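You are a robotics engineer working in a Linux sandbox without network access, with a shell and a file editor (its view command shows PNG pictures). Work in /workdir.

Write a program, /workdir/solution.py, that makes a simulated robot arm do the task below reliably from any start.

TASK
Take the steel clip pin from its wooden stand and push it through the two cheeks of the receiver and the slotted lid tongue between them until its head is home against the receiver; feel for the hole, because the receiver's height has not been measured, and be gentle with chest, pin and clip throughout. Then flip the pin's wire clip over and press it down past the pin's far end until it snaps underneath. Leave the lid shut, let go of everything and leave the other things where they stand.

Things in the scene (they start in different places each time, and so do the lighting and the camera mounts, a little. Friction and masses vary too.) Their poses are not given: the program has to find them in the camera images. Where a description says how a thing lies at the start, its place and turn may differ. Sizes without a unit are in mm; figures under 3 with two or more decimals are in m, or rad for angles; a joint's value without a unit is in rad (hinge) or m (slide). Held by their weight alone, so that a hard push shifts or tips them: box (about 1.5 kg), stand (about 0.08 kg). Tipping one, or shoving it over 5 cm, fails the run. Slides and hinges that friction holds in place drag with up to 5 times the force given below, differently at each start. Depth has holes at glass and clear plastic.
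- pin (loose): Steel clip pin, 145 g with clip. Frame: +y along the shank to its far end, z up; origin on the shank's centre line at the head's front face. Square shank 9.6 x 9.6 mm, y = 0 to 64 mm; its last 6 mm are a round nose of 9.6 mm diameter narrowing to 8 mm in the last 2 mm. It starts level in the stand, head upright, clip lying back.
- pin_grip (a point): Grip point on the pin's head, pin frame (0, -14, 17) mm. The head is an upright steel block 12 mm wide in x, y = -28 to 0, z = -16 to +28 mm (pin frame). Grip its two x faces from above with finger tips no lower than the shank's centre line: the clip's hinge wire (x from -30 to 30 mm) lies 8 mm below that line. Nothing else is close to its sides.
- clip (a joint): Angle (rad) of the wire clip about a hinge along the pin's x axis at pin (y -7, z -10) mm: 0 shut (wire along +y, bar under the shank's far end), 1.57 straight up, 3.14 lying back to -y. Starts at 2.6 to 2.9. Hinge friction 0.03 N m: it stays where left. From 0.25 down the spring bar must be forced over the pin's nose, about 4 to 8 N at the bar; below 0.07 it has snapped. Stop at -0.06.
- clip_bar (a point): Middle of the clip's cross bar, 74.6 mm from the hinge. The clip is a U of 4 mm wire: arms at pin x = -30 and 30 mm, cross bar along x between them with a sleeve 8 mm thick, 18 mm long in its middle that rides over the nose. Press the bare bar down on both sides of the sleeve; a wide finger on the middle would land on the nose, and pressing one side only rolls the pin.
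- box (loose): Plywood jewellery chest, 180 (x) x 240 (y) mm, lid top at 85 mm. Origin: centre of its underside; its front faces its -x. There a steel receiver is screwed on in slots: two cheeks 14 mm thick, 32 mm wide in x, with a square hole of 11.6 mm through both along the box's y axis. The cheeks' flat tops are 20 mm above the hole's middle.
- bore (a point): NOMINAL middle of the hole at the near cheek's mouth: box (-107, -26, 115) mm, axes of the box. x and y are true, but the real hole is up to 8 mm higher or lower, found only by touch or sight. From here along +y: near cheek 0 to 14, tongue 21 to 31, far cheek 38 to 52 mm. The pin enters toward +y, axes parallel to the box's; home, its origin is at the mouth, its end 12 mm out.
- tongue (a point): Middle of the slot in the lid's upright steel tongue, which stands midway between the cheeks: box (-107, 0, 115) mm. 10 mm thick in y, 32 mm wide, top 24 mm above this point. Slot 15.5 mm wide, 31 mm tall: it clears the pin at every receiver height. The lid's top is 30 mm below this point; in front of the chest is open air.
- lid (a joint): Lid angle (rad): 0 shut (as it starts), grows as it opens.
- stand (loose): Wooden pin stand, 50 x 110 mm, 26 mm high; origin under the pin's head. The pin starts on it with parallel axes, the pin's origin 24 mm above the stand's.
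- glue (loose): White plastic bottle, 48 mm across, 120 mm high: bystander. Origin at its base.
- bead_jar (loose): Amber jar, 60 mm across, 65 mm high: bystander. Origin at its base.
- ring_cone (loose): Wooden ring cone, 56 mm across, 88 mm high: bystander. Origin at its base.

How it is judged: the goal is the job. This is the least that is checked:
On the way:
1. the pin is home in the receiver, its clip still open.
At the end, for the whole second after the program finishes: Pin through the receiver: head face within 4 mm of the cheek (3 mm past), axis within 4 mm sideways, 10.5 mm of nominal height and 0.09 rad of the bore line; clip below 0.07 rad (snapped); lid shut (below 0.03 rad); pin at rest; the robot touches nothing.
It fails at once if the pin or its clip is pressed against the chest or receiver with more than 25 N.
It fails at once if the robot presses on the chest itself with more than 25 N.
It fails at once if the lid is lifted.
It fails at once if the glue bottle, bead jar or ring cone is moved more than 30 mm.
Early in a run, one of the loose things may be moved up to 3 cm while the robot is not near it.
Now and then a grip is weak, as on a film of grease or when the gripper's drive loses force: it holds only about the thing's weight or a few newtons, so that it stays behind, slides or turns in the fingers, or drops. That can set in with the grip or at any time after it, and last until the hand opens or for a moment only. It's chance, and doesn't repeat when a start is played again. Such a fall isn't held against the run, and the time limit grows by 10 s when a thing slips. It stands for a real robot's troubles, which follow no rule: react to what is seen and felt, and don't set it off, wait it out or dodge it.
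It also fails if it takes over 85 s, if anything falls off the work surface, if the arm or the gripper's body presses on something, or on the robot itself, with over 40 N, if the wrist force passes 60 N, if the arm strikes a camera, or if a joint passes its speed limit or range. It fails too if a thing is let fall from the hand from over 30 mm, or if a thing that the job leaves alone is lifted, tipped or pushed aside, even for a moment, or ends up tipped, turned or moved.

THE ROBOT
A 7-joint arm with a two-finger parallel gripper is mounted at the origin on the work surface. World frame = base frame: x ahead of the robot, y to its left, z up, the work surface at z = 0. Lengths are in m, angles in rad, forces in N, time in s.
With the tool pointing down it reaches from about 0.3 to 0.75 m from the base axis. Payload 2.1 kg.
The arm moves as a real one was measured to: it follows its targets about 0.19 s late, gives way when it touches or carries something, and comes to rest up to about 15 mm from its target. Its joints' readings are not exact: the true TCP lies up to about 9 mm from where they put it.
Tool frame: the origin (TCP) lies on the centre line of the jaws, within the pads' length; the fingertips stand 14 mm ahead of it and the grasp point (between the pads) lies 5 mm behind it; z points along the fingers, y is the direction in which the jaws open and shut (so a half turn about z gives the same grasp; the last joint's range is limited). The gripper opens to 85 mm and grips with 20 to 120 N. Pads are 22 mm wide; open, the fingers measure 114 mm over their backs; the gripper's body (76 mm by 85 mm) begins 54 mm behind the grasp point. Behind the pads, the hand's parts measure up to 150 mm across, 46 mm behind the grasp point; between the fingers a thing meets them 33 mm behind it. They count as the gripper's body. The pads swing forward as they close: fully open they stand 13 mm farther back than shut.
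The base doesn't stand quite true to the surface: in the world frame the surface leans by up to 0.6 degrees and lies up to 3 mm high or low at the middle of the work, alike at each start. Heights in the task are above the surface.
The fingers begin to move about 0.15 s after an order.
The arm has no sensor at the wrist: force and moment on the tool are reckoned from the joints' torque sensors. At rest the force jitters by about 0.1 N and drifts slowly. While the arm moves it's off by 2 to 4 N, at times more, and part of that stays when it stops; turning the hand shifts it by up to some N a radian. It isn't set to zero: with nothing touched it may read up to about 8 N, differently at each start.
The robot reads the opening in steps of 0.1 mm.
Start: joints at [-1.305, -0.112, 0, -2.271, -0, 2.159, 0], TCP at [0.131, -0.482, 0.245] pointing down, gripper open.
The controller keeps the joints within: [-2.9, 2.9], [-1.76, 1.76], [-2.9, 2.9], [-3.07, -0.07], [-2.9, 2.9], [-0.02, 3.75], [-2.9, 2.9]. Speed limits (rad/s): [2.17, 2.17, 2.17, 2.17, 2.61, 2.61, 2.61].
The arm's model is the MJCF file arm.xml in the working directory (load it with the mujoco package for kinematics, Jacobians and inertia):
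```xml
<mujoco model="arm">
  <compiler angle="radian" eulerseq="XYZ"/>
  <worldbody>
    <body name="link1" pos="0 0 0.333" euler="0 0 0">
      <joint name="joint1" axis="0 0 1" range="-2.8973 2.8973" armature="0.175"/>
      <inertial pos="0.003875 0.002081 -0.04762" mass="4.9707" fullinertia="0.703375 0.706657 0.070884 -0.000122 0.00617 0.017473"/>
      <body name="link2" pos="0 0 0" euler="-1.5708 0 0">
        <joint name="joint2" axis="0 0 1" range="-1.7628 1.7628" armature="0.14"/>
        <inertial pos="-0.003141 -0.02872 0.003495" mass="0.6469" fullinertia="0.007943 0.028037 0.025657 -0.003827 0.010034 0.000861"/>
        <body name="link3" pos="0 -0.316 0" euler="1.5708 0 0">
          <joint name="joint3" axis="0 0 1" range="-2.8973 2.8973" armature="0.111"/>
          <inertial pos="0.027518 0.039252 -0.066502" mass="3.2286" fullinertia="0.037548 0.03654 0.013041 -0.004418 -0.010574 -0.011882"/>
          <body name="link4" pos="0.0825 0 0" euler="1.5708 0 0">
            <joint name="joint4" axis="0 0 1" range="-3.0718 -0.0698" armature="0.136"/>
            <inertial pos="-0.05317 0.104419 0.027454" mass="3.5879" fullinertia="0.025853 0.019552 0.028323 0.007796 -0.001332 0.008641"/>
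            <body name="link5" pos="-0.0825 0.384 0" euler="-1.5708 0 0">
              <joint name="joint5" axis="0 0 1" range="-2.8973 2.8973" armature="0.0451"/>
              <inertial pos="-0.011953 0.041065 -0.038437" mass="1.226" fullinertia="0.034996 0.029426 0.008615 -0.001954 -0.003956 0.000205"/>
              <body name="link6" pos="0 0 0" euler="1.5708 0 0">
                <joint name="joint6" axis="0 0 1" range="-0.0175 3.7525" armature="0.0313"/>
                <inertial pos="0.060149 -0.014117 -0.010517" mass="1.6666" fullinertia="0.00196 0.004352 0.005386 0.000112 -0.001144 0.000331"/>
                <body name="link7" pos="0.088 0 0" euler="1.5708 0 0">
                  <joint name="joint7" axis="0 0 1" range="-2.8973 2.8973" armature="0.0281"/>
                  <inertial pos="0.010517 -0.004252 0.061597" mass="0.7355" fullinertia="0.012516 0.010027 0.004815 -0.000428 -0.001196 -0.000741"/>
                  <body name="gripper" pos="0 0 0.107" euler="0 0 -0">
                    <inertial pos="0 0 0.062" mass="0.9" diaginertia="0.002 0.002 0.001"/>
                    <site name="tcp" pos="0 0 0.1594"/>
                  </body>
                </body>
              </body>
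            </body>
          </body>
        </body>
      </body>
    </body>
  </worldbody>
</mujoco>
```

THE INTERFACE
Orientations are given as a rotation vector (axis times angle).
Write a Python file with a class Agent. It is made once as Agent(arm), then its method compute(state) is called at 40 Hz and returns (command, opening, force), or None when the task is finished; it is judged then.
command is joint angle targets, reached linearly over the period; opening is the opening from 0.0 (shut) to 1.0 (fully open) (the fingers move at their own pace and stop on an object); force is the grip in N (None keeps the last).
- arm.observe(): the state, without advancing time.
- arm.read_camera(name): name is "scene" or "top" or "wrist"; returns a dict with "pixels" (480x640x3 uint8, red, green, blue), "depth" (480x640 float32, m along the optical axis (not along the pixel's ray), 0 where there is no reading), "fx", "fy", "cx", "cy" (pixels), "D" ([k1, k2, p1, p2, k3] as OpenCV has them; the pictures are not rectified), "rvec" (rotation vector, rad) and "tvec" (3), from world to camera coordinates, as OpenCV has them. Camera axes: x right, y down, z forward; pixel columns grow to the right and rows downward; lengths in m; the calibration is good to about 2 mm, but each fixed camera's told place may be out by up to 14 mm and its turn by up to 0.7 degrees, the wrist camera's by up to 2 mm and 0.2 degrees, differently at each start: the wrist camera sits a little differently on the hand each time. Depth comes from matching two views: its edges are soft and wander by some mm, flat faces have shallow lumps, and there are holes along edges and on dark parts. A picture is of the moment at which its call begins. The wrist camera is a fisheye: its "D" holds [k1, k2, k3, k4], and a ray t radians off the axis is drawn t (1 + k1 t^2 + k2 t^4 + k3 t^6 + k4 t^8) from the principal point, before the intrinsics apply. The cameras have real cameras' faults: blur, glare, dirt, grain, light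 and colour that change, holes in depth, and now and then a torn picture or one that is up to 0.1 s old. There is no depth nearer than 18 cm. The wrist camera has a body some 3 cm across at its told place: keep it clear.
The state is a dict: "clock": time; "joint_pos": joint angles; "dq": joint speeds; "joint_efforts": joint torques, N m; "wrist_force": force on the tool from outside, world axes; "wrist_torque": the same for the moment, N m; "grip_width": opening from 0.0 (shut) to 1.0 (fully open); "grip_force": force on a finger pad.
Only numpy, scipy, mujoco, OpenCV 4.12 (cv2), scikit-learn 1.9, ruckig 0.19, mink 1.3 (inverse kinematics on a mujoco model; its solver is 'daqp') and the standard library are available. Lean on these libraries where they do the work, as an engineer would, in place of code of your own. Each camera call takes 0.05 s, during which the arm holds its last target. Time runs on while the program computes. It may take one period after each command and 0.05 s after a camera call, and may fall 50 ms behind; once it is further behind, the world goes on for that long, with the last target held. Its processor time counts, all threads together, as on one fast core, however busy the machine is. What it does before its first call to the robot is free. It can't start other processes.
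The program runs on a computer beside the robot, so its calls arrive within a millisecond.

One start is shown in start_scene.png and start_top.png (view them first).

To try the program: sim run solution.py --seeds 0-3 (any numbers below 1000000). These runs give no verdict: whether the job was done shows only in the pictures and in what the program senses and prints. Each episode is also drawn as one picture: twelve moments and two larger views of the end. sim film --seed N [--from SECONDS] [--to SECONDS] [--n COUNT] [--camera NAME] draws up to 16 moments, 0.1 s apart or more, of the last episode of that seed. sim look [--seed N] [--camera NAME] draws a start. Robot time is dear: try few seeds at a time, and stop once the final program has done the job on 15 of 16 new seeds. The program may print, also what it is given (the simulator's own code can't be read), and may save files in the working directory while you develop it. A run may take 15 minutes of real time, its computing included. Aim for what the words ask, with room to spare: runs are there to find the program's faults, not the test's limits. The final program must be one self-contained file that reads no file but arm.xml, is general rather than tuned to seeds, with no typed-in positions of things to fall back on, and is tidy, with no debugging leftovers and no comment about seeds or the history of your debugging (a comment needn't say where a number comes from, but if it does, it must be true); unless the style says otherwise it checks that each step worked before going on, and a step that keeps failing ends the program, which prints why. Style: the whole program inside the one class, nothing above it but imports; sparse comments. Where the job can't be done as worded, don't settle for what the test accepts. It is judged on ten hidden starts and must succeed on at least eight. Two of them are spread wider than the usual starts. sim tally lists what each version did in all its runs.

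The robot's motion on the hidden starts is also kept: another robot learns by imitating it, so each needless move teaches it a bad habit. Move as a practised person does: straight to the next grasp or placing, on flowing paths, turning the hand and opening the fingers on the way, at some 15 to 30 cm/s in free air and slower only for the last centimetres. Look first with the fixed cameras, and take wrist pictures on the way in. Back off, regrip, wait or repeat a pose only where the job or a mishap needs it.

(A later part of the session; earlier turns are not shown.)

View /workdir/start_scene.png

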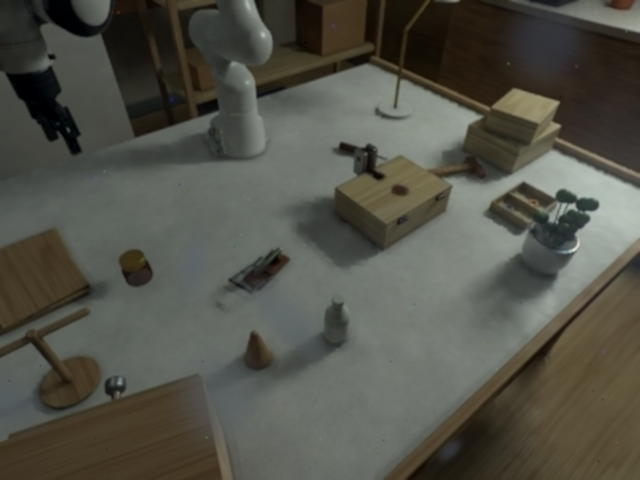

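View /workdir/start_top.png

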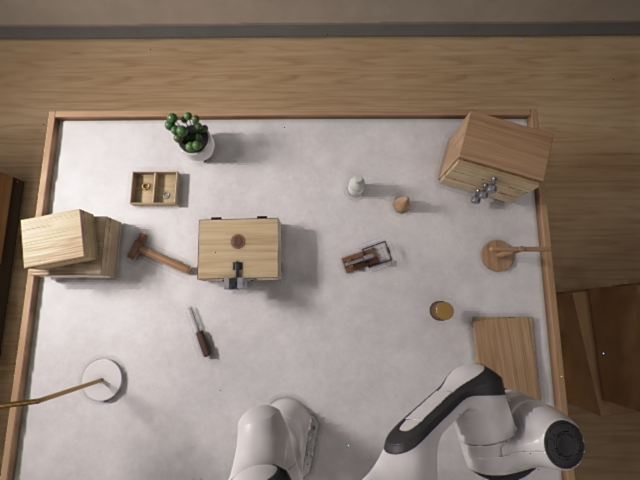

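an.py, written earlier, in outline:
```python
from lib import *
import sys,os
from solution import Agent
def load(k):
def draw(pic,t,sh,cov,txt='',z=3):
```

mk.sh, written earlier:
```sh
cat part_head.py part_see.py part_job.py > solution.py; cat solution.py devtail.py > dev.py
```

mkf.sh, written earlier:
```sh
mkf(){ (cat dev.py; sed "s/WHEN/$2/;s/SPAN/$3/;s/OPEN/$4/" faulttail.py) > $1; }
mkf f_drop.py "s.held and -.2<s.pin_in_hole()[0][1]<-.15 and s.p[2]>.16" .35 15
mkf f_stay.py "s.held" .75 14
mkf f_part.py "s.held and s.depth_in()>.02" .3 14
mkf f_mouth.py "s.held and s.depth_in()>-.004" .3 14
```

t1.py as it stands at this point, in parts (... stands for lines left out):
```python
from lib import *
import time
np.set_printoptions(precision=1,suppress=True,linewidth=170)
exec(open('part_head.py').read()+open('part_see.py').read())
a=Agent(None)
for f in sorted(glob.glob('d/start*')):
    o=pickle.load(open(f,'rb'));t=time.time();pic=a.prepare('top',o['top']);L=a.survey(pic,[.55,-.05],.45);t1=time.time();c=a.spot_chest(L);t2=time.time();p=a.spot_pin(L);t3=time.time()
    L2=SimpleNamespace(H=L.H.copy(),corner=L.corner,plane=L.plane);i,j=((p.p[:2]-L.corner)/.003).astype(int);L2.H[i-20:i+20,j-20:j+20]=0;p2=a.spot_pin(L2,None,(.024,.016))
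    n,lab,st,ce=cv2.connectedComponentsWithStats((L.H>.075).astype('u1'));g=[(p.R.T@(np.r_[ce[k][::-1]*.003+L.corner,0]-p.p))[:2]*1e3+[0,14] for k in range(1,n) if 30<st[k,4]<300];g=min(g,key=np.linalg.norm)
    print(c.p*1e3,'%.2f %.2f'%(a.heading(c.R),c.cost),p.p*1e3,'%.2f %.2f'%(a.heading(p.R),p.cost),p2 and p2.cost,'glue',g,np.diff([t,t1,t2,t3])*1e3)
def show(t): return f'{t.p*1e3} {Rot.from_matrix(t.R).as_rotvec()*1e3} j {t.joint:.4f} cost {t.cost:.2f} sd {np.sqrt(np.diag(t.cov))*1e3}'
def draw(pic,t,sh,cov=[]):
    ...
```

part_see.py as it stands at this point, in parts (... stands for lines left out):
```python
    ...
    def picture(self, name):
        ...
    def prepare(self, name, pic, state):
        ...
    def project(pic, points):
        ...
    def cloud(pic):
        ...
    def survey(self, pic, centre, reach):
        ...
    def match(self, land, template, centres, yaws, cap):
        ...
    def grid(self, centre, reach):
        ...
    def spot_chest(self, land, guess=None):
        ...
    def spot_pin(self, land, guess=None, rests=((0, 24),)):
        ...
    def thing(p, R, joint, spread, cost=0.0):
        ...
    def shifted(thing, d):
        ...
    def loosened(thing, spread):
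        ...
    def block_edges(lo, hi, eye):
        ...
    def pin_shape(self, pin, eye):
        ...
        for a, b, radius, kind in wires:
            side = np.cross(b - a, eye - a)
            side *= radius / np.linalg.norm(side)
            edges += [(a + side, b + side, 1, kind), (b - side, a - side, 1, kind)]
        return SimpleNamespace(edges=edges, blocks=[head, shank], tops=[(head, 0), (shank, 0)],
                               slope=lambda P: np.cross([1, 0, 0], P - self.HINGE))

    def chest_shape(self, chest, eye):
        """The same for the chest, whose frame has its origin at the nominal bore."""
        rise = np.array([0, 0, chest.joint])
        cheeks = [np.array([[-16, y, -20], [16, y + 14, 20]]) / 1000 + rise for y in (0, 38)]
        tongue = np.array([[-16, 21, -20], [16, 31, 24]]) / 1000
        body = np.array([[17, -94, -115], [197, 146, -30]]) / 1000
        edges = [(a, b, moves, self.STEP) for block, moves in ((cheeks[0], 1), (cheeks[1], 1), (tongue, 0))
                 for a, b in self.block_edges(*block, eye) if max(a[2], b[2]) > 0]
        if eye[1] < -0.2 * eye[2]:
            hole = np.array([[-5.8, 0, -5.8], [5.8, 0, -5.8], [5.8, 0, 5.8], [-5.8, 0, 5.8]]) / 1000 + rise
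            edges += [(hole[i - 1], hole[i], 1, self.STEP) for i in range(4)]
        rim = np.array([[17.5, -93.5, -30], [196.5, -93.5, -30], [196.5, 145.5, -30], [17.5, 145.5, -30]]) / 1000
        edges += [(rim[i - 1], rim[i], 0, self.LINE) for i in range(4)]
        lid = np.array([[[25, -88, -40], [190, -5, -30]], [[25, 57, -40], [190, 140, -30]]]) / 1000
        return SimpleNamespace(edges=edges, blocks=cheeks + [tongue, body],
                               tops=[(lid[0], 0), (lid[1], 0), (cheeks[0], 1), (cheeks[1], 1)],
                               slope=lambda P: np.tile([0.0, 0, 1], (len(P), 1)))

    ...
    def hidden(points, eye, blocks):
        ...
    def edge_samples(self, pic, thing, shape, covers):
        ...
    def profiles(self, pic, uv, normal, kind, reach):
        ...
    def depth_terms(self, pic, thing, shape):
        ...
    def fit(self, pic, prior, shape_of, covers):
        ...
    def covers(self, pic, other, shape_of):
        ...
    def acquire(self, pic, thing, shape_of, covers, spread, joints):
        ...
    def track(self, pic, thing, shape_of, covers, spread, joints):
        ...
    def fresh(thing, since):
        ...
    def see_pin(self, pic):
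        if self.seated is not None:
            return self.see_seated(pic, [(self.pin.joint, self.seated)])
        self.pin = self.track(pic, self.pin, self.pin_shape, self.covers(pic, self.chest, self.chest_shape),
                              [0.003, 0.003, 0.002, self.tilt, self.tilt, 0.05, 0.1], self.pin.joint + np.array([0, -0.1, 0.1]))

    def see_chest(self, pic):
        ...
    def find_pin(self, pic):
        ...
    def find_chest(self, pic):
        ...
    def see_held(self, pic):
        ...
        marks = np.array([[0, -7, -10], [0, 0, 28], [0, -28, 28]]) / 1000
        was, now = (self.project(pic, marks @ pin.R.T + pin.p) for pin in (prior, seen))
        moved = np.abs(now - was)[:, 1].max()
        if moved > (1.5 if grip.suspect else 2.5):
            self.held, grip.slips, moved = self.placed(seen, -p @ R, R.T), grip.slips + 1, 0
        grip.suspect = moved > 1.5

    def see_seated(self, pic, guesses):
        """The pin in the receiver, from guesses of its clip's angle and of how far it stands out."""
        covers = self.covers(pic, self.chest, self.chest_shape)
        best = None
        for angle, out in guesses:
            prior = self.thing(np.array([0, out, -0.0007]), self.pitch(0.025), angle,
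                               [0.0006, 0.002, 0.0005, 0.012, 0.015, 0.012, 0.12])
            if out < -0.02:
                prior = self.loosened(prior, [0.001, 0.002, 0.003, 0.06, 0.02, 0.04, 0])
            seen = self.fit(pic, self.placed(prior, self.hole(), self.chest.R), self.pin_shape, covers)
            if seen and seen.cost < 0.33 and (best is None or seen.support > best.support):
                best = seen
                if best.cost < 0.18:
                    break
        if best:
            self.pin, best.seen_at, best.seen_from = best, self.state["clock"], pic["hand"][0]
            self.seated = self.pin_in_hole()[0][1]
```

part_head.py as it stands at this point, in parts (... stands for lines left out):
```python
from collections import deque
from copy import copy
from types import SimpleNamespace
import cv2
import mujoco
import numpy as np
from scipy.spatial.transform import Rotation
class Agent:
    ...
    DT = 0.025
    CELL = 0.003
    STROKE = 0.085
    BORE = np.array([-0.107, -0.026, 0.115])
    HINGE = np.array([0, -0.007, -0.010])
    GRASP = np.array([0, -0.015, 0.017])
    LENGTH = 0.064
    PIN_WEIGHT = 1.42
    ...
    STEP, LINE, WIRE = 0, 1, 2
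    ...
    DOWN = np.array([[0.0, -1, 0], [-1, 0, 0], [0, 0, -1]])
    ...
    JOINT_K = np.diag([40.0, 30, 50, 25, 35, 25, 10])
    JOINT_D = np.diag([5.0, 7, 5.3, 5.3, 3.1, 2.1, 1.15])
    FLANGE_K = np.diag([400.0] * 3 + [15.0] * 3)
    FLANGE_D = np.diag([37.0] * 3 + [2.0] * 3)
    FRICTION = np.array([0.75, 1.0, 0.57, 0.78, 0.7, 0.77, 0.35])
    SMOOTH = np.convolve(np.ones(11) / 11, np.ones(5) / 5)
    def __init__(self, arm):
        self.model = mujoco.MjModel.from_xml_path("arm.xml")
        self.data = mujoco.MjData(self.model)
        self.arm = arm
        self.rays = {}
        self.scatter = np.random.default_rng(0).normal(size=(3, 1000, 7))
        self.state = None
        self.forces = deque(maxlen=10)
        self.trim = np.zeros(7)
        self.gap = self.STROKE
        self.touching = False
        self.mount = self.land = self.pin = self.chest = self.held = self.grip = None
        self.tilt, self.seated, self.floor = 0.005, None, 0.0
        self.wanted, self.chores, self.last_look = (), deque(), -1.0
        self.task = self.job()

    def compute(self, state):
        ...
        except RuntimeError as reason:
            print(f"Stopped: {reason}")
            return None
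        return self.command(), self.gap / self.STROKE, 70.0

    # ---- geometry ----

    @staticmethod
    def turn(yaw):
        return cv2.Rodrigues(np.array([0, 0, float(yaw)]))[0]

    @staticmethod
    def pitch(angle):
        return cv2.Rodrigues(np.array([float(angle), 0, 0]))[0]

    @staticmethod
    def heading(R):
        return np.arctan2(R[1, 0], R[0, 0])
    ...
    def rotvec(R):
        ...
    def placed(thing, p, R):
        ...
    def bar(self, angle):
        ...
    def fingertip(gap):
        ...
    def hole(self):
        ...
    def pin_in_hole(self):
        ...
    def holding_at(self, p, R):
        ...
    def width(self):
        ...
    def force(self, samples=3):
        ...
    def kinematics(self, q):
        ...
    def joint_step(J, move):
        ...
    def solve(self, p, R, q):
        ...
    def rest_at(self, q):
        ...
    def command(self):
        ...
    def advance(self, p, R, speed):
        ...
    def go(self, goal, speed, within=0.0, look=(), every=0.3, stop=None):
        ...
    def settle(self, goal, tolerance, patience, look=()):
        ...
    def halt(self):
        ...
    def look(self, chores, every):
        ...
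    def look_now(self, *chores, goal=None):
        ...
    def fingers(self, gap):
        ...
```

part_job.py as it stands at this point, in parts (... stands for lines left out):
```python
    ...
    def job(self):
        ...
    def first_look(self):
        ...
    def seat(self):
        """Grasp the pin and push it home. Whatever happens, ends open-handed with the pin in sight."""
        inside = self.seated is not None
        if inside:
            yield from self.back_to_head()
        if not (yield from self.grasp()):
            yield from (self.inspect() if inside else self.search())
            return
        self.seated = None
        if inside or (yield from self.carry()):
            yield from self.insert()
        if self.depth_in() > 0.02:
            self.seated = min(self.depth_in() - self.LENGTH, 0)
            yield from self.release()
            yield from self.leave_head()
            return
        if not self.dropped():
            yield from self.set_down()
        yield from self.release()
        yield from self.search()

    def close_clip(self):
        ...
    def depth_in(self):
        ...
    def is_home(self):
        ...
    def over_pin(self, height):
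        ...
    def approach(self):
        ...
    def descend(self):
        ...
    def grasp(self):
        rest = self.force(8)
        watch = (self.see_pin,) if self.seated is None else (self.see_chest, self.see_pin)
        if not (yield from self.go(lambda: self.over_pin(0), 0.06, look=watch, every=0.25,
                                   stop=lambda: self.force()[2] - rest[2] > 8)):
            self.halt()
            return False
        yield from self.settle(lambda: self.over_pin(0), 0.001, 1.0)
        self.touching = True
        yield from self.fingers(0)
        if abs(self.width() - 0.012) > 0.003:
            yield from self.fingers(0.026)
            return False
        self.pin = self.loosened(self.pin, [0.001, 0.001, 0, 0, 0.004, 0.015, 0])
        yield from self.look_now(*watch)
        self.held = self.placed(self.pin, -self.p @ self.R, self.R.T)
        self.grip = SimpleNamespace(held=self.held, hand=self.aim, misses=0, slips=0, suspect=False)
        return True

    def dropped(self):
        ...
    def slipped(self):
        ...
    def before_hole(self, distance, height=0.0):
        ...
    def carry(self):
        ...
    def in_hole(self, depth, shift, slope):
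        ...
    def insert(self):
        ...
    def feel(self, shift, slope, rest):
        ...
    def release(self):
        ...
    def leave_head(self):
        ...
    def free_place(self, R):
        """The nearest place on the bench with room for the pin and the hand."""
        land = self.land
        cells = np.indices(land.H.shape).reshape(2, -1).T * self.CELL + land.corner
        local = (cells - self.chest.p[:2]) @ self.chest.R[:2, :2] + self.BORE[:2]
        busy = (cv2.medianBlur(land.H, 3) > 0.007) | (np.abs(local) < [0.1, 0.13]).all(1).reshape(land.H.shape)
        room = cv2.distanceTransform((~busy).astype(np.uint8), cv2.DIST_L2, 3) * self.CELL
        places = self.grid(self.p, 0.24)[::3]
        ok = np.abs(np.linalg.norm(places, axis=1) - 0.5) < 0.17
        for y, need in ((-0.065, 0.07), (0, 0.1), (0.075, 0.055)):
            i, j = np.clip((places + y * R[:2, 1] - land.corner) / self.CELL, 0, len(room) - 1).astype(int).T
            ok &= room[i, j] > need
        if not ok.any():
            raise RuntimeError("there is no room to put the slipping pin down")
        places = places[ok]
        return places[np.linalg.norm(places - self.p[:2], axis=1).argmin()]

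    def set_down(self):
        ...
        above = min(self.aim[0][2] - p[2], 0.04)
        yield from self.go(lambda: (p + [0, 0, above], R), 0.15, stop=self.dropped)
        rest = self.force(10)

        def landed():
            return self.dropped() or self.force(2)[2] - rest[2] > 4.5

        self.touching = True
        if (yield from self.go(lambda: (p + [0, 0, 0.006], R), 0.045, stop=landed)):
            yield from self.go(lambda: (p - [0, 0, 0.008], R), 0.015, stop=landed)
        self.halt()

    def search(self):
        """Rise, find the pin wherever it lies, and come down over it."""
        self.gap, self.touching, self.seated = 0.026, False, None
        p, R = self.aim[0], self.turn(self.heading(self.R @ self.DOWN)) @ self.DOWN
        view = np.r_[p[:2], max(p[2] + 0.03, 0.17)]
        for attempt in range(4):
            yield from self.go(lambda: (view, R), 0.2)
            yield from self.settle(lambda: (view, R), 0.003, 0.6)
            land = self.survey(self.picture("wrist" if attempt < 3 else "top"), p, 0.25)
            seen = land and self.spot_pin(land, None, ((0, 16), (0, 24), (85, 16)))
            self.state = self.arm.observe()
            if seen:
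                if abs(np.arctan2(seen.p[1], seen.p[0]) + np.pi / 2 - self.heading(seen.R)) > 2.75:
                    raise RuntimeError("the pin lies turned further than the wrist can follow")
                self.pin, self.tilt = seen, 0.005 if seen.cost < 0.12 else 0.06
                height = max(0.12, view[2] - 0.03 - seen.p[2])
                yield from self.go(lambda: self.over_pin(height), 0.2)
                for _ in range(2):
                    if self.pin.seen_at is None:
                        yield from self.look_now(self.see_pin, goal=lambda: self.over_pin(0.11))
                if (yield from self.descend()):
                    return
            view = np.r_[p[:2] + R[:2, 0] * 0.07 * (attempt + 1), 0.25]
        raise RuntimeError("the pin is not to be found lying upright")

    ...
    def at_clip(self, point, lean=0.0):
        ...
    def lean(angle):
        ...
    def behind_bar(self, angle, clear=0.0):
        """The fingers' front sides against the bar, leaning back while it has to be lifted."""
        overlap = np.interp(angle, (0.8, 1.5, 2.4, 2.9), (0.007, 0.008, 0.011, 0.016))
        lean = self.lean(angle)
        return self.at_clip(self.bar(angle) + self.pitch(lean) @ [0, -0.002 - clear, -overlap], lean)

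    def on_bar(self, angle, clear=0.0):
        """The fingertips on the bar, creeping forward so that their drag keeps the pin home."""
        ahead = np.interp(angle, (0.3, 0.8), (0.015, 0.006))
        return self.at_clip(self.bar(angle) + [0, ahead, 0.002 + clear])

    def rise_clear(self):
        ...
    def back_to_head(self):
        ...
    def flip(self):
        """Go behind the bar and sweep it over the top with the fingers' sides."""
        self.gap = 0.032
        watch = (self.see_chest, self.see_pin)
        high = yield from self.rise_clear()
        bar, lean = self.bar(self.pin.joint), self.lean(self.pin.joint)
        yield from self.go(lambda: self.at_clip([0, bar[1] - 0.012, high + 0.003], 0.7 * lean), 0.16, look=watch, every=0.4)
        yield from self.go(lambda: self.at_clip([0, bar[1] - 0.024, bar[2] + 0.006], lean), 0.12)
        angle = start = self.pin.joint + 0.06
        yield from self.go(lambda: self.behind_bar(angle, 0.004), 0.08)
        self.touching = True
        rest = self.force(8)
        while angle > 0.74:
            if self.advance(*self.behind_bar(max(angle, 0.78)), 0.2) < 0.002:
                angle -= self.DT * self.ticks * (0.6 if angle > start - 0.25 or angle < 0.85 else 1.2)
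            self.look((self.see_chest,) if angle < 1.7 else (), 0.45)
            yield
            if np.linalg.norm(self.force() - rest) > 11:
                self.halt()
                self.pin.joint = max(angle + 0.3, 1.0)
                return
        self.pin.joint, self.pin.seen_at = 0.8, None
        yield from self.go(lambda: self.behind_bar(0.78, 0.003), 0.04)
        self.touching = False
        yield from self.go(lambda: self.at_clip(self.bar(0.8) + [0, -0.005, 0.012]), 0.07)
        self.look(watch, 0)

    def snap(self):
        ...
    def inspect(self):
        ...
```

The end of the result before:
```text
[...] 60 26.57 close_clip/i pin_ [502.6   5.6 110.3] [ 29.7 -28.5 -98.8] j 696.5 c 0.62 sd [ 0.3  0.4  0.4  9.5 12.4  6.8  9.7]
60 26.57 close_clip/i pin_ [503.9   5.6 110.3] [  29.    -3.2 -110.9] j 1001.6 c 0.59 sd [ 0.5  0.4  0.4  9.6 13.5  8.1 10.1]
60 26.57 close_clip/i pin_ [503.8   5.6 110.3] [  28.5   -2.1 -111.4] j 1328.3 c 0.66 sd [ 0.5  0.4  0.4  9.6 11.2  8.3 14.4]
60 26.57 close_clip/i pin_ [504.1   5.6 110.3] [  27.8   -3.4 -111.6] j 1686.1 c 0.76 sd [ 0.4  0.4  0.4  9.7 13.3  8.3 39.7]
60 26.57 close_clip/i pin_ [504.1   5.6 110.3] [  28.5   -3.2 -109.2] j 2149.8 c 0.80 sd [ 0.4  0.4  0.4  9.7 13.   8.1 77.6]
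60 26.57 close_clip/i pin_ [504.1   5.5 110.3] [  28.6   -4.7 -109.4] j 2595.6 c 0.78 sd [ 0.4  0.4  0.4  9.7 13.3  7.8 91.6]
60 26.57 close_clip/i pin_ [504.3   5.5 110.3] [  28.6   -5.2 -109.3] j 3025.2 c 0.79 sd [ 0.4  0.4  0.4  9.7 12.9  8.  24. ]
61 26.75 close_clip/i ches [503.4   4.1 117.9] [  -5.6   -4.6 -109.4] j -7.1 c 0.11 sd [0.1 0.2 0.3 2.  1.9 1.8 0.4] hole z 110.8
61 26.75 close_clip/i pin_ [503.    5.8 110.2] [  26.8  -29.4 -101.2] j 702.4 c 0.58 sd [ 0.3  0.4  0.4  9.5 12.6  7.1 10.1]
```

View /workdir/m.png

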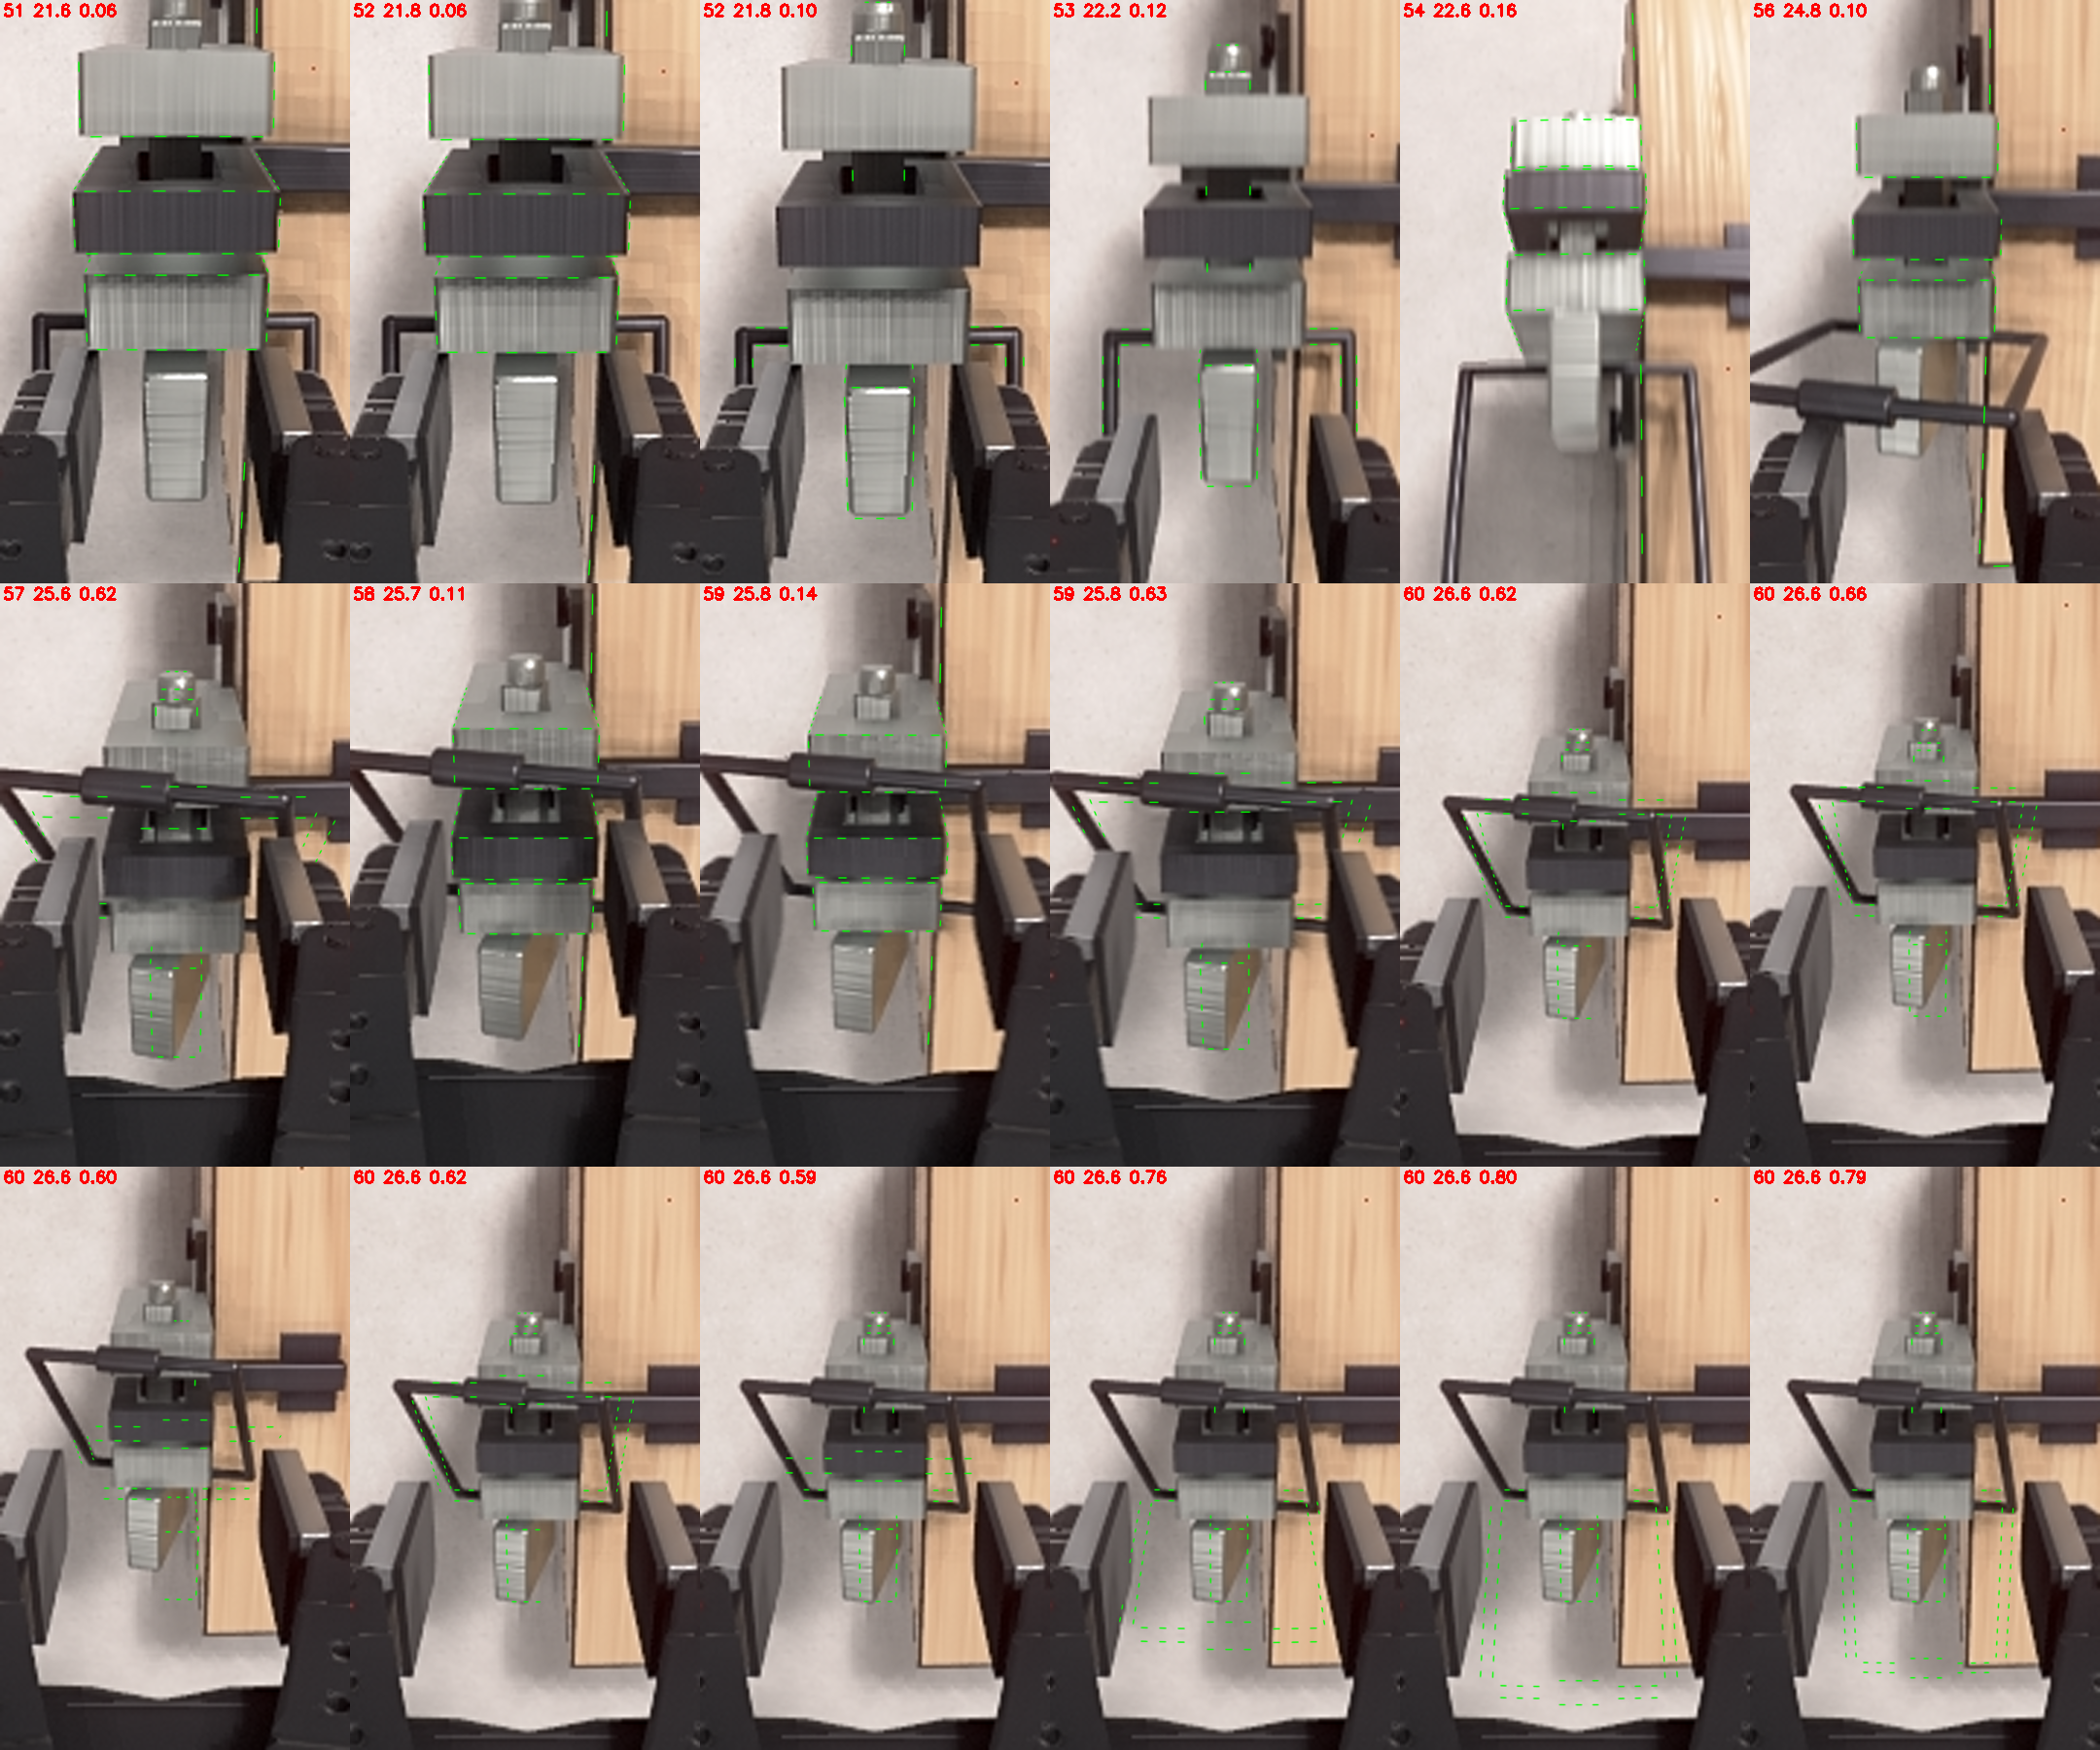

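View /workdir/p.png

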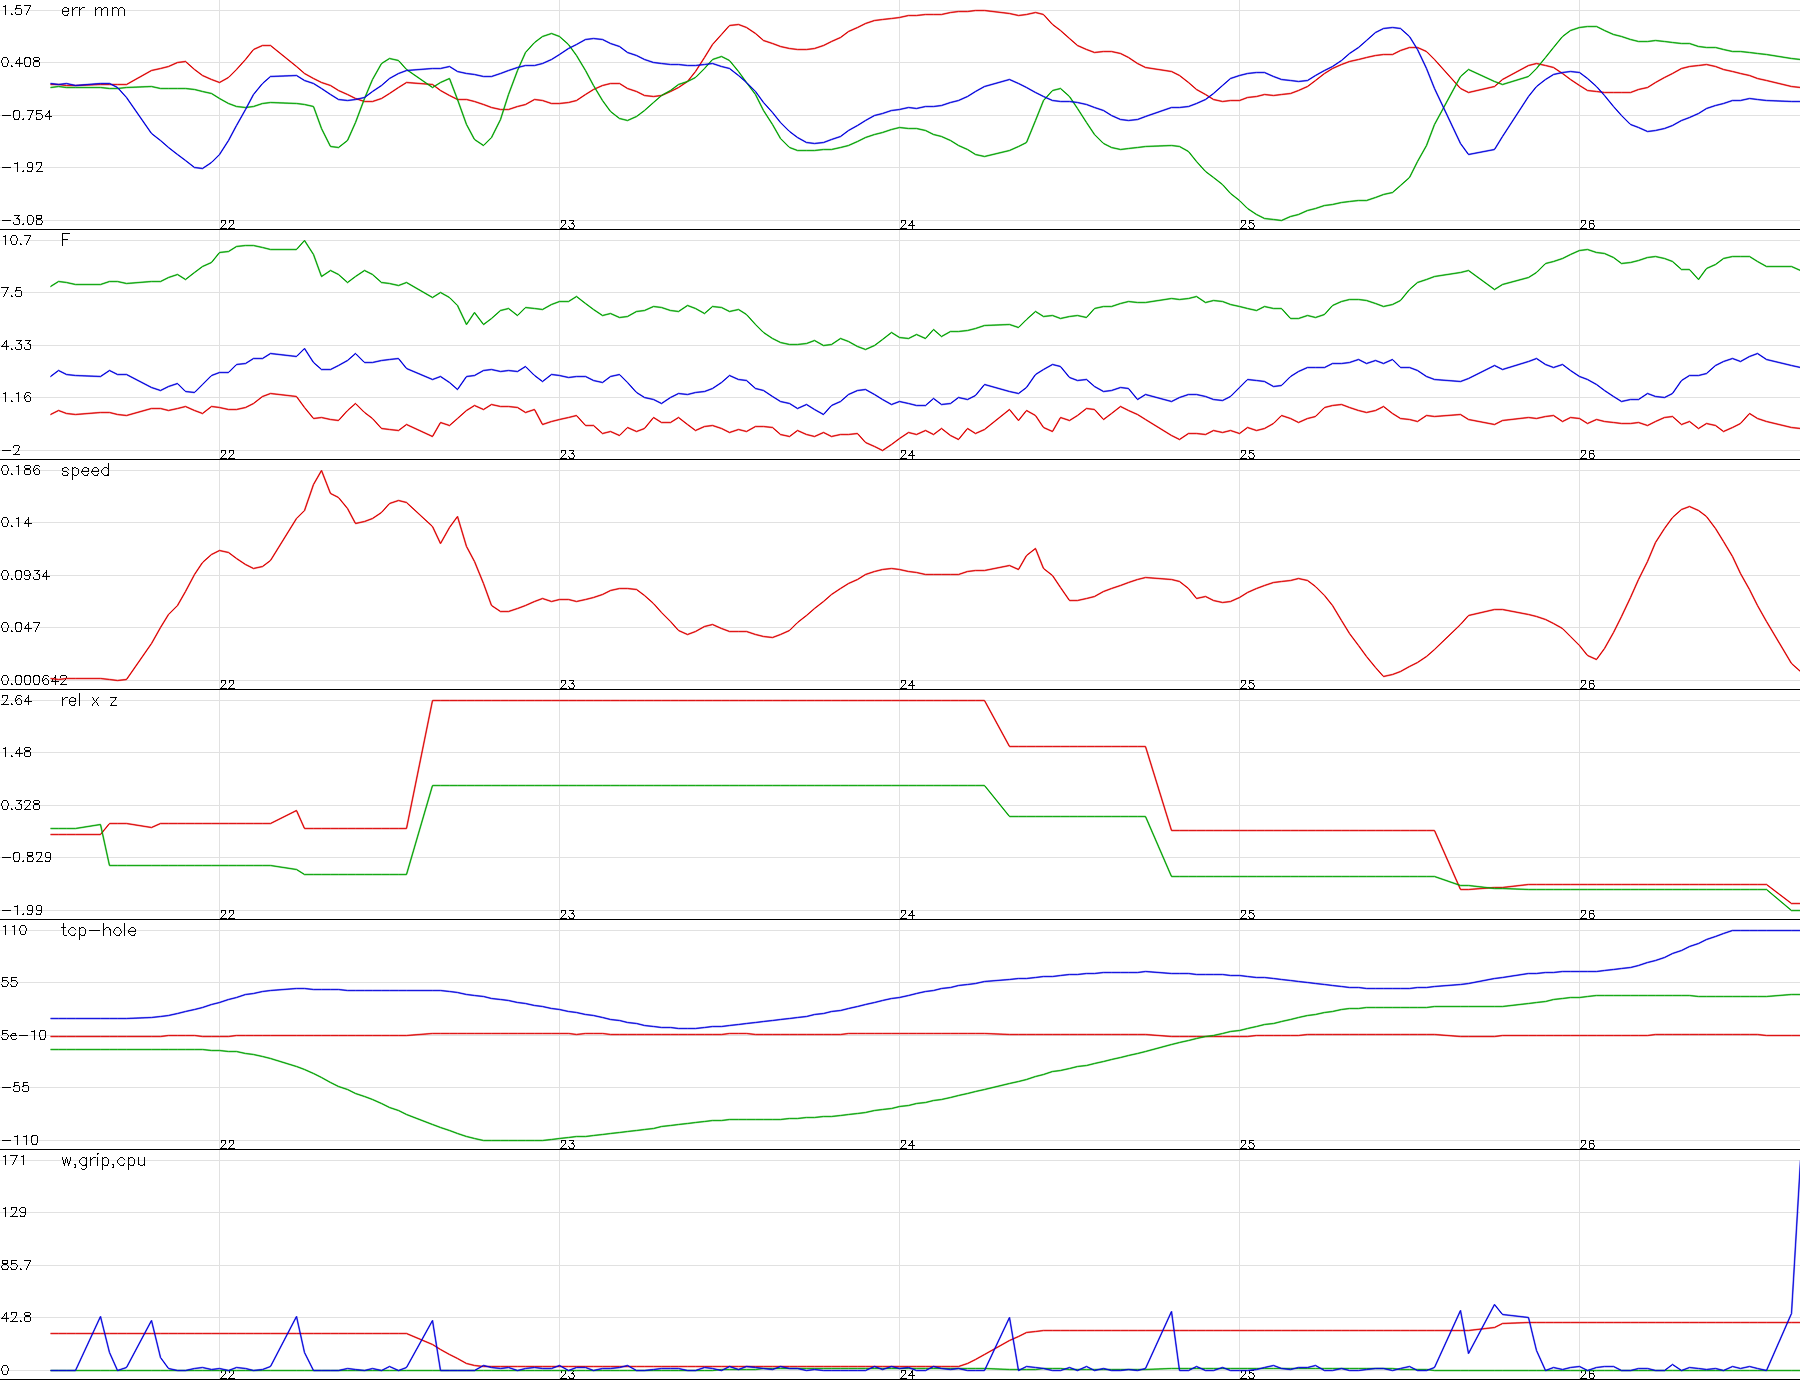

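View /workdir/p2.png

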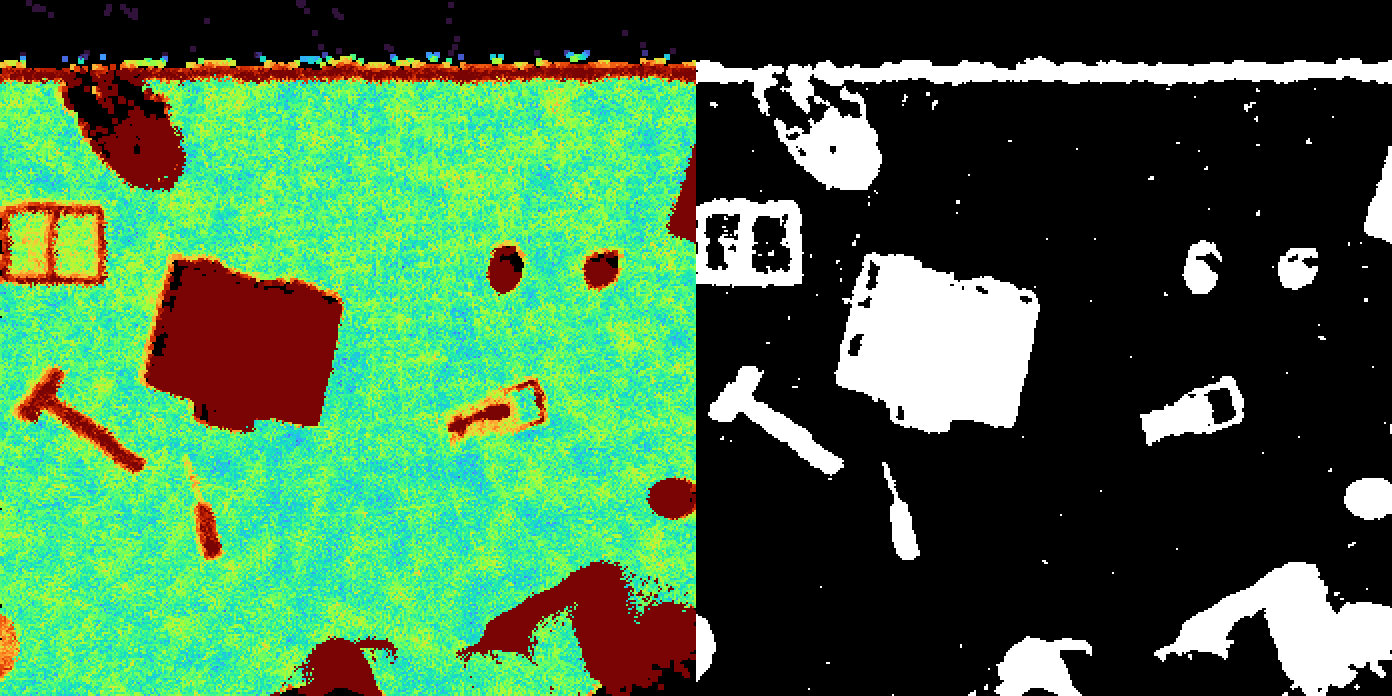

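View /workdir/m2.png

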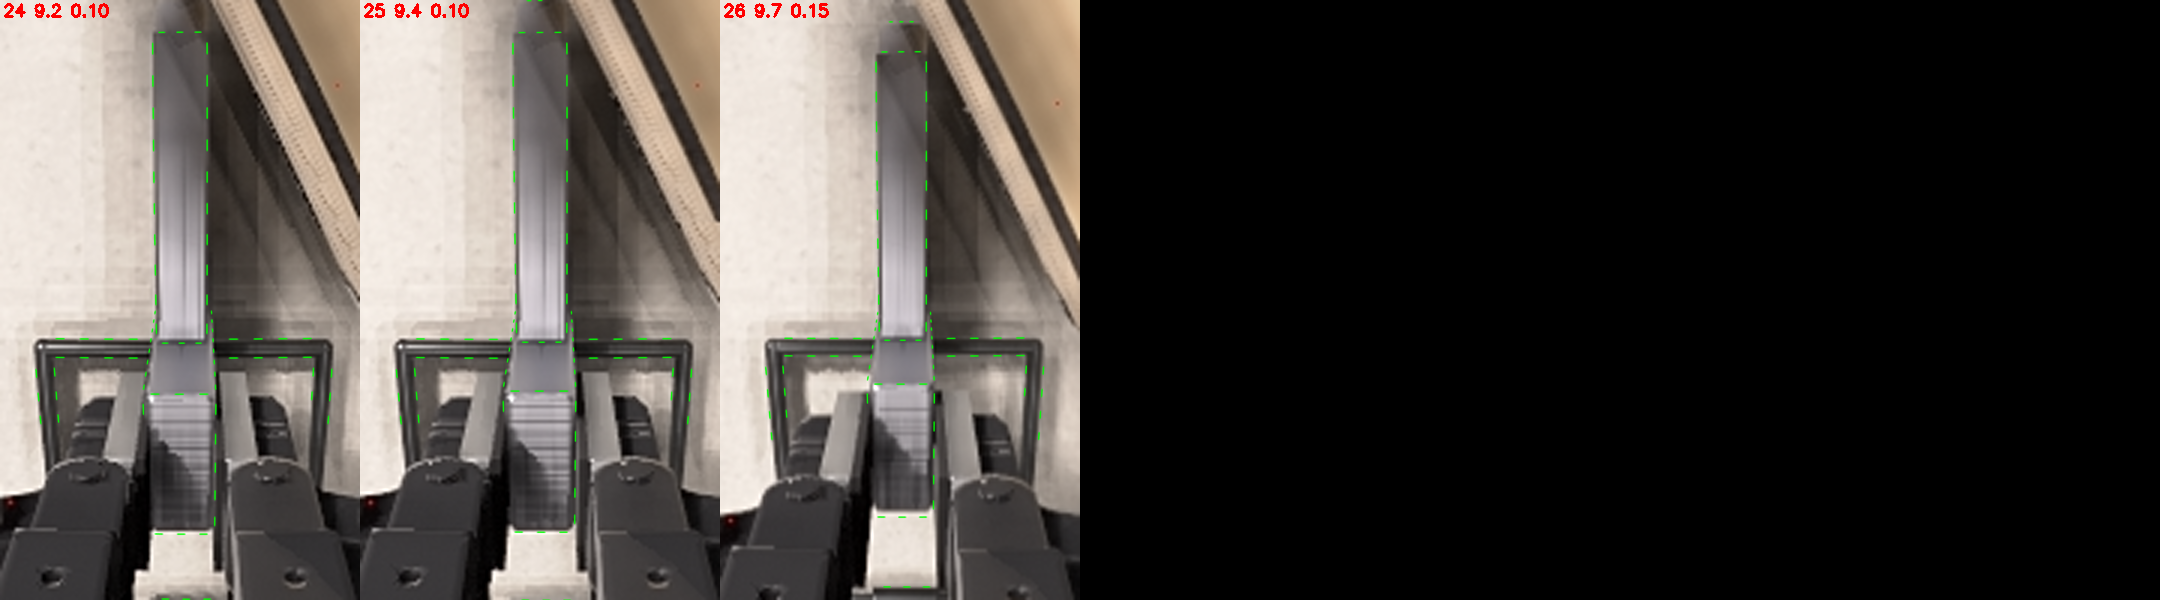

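```bash
cd /workdir; python - <<'E'
def rep(a,b):
    global s
    assert a in s,a
    s=s.replace(a,b)
s=open('part_see.py').read()
i=s.index('    def see_seated(')
s=s[:i]+'''    def see_seated(self, pic, guesses, doubt):
        """The pin in the receiver, from guesses of its clip's angle, how far it stands out, and its roll."""
        covers = self.covers(pic, self.chest, self.chest_shape)
        best = None
        for angle, out, roll in guesses:
            # The heavy head sags as far as the hole's play allows.
            sag = np.interp(out + self.LENGTH, (0.012, 0.016, 0.038, 0.04, 0.064), (0.19, 0.14, 0.14, 0.05, 0.025))
            axes = self.pitch(sag) @ cv2.Rodrigues(np.array([0, float(roll), 0]))[0]
            prior = self.thing(np.array([0, out, out * sag - 0.0007]), axes, angle,
                               [0.0006 - 0.04 * out, 0.002, 0.0005 - 0.04 * out, 0.005 + 0.3 * sag, 0.04, 0.4 * sag, doubt])
            seen = self.fit(pic, self.placed(prior, self.hole(), self.chest.R), self.pin_shape, covers)
            if seen and seen.cost < 0.36 and (best is None or seen.support > best.support):
                best = seen
                if best.cost < 0.2:
                    break
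        if best:
            self.pin, best.seen_at, best.seen_from = best, self.state["clock"], pic["hand"][0]
            at, axes = self.pin_in_hole()
            self.seated, self.roll = min(at[1], 0), axes[0, 2]

    def see_clip(self, pic):
        self.see_seated(pic, [(self.pin.joint, self.seated, roll) for roll in (0, -0.15, 0.15)], 0.06)

    def see_anew(self, pic):
        guesses = [(self.pin.joint, self.seated, roll) for roll in (0, -0.15, 0.15)]
        guesses += [(self.pin.joint, self.seated - more, 0) for more in (0.005, 0.01, 0.016)]
        guesses += [(angle, self.seated, self.roll) for angle in (0.25, 0.55, 0.85, 1.15, 1.5, 1.85, 2.2, 2.6, 3.0)]
        self.see_seated(pic, guesses, 0.12)

'''
rep("[(self.pin.joint, self.seated)], 0.03)","[(self.pin.joint, self.seated, self.roll)], 0.03)")
open('part_see.py','w').write(s)
s=open('part_head.py').read()
rep("self.tilt, self.seated, self.floor = 0.005, None, 0.0","self.seated, self.roll = None, 0.0\n        self.tilt, self.floor = 0.005, 0.0")
open('part_head.py','w').write(s)
s=open('part_job.py').read()
rep("self.seated = min(self.depth_in() - self.LENGTH, 0)","self.seated, self.roll = min(self.depth_in() - self.LENGTH, 0), 0.0")
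rep("(cv2.medianBlur(land.H, 3) > 0.007)","(cv2.medianBlur(land.H, 5) > 0.011)")
rep('''            if seen:
                if abs(np.arctan2(seen.p[1], seen.p[0]) + np.pi / 2 - self.heading(seen.R)) > 2.75:
                    raise RuntimeError("the pin lies turned further than the wrist can follow")
''','''            if seen and seen.cost < 0.3 and abs(np.arctan2(seen.p[1], seen.p[0]) + np.pi / 2 - self.heading(seen.R)) < 2.75:
''')
rep("the pin is not to be found lying upright","the pin is not to be found upright and within the wrist's range")
rep('''        lean, radius = self.lean(angle), 0.004 if self.gap < 0.018 else 0.002
        return self.at_clip(self.bar(angle) + self.pitch(lean) @ [0, -radius - clear, -overlap], lean)''','''        lean = self.lean(angle)
        return self.at_clip(self.sleeve(angle) + self.pitch(lean) @ [0, -0.004 - clear, -overlap], lean)''')
rep("sides against the bar,","sides against the sleeve,")
rep("return self.at_clip(self.bar(angle) + [0, ahead,","return self.at_clip(self.sleeve(angle) + [0, ahead,")
rep('''    @staticmethod
    def lean(''','''    def sleeve(self, angle):
        bar = self.bar(angle)
        return bar + [self.roll * max(bar[2], 0), 0, 0]

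    @staticmethod
    def lean(''')
rep('''            if angle < 2.0:
                self.gap = 0.032
''','')
rep('''        self.touching = True
        while angle > 0.74:''','''        self.touching = True
        # The sweep ends with the fingertips still above the tongue.
        end = np.interp(self.chest.joint, (-0.008, -0.003), (0.87, 0.78))
        while angle > end - 0.04:''')
rep("max(angle, 0.78)","max(angle, end)")
rep("or angle < 0.85 else","or angle < end + 0.07 else")
rep("self.pin.seen_at = 0.8, None","self.pin.seen_at = end + 0.02, None")
rep("self.behind_bar(0.78, 0.003)","self.behind_bar(end, 0.003)")
rep("self.at_clip(self.bar(0.8) + [0, -0.005, 0.012])","self.at_clip(self.sleeve(end) + [0, -0.007, 0.014])")
rep("self.on_bar(0.8, 0.01))","self.on_bar(end, 0.012))")
rep("self.pin.joint < 0.95\n","self.pin.joint < 1.0\n")
rep("self.pin.joint < 0.95 or","self.pin.joint < 1.0 or")
open('part_job.py','w').write(s)
E
sh mk.sh; sh mkf.sh; python - <<'E'
from an import *
log,pics,ev=load('77579202109');a.prepare(*pics[0])
for n in(57,58,60,61):
    a.chest=[e[4] for e in ev if e[0]==n and e[1]=='chest_shape'][0];a.pin=a.thing(np.zeros(3),np.eye(3),.8,[1]*7);a.seated=0;a.state=pics[n][2];a.see_clip(a.prepare(*pics[n]));print(a.roll,a.pin.joint,a.pin.cost,a.seated)
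E
rm d/r_* d/p_*; sim run f_drop.py --seeds 11; sim run dev.py --seeds 13-15
```

```text
-0.2237482593951834 0.707684536163039 0.1351351351351351 0
-0.2232683456950887 0.7046296811046223 0.11842105263157898 -0.00010312730649498291
-0.23035300539543394 0.7014505974027316 0.060869565217391286 -0.0001137669733209355
-0.23013061024666093 0.7030495265510046 0.07826086956521738 -3.452694316183693e-05
seed 11: ran (25.9 s, 0.12 s of it while the program computed)
  peaks (forces smoothed over 0.04 s; joint_speed as a share of its limit): {'wrist_N': 5.17, 'joint_speed': 0.55}
  printed:
    fault at 5.65
    d/r_52474669712.pkl  first_look@0.0 approach@0.1 approach/descend@1.9 seat/grasp@2.4 seat/carry@3.8 seat/set_down@6.0 seat/release@6.3 seat/search@6.8 seat/search/descend@7.5 seat/grasp@8.2 seat/carry@9.6 seat/insert@12.0 seat/release@15.4 seat/leave_head@15.8 close_clip/flip@16.1 close_clip/snap@20.5 close_clip/inspect@23.7 @24.5
    end: pin [-0.1  0.5 -0.5] [26.5 11.6 -5. ] clip -0.062 cost 0.08 dz -5.6 | at home [array([-0.6,  0.6, -0.4])] slips 1 misses 0 mingrip 0 worst cost {'pin_shape': 0.17, 'chest_shape': 0.14}
seed 11 drawn, picture: /workdir/pics/film_36_11.png
1 run
seed 13: ran (20.37 s, 0.15 s of it while the program computed)
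  peaks (forces smoothed over 0.04 s; joint_speed as a share of its limit): {'wrist_N': 6.05, 'joint_speed': 0.42}
  printed:
    d/r_23285913264.pkl  first_look@0.0 approach@0.1 approach/descend@1.9 seat/grasp@2.5 seat/carry@3.9 seat/insert@7.2 seat/release@10.5 seat/leave_head@10.9 close_clip/flip@11.2 close_clip/snap@15.0 close_clip/inspect@18.1 @18.9
    end: pin [-0.2  0.2 -0.6] [30.1  4.4 -7.8] clip -0.039 cost 0.08 dz -6.7 | at home [array([-0.9,  0.1, -0.5])] slips 2 misses 0 mingrip 70 worst cost {'pin_shape': 0.17, 'chest_shape': 0.19}
seed 14: ran (20.86 s, 0.13 s of it while the program computed)
  peaks (forces smoothed over 0.04 s; joint_speed as a share of its limit): {'wrist_N': 6.35, 'joint_speed': 0.43}
  printed:
    d/r_43157456829.pkl  first_look@0.0 approach@0.2 approach/descend@2.6 seat/grasp@3.1 seat/carry@4.5 seat/insert@7.5 seat/release@10.9 seat/leave_head@11.3 close_clip/flip@11.6 close_clip/snap@15.6 close_clip/inspect@18.7 @19.5
    end: pin [ 0.   0.3 -0.4] [28.2  1.5 -4.1] clip -0.055 cost 0.09 dz 2.1 | at home [array([-0.3,  0.6, -0.2])] slips 0 misses 0 mingrip 30 worst cost {'pin_shape': 0.15, 'chest_shape': 0.27}
seed 15: ran (20.15 s, 0.07 s of it while the program computed)
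  peaks (forces smoothed over 0.04 s; joint_speed as a share of its limit): {'wrist_N': 5.69, 'joint_speed': 0.52}
  printed:
    d/r_40614774662.pkl  first_look@0.0 approach@0.1 approach/descend@1.8 seat/grasp@2.2 seat/carry@3.6 seat/insert@6.7 seat/release@10.1 seat/leave_head@10.5 close_clip/flip@10.8 close_clip/snap@14.9 close_clip/inspect@18.0 @18.8
    end: pin [-0.2 -0.1 -0.7] [24.5 -2.5 -3. ] clip -0.040 cost 0.12 dz 0.8 | at home [array([0.2, 1. , 0. ])] slips 0 misses 0 mingrip 29 worst cost {'pin_shape': 0.43, 'chest_shape': 0.19}
seed 13 drawn, picture: /workdir/pics/film_39_13.png
seed 14 drawn, picture: /workdir/pics/film_39_14.png
seed 15 drawn, picture: /workdir/pics/film_39_15.png
3 run
```

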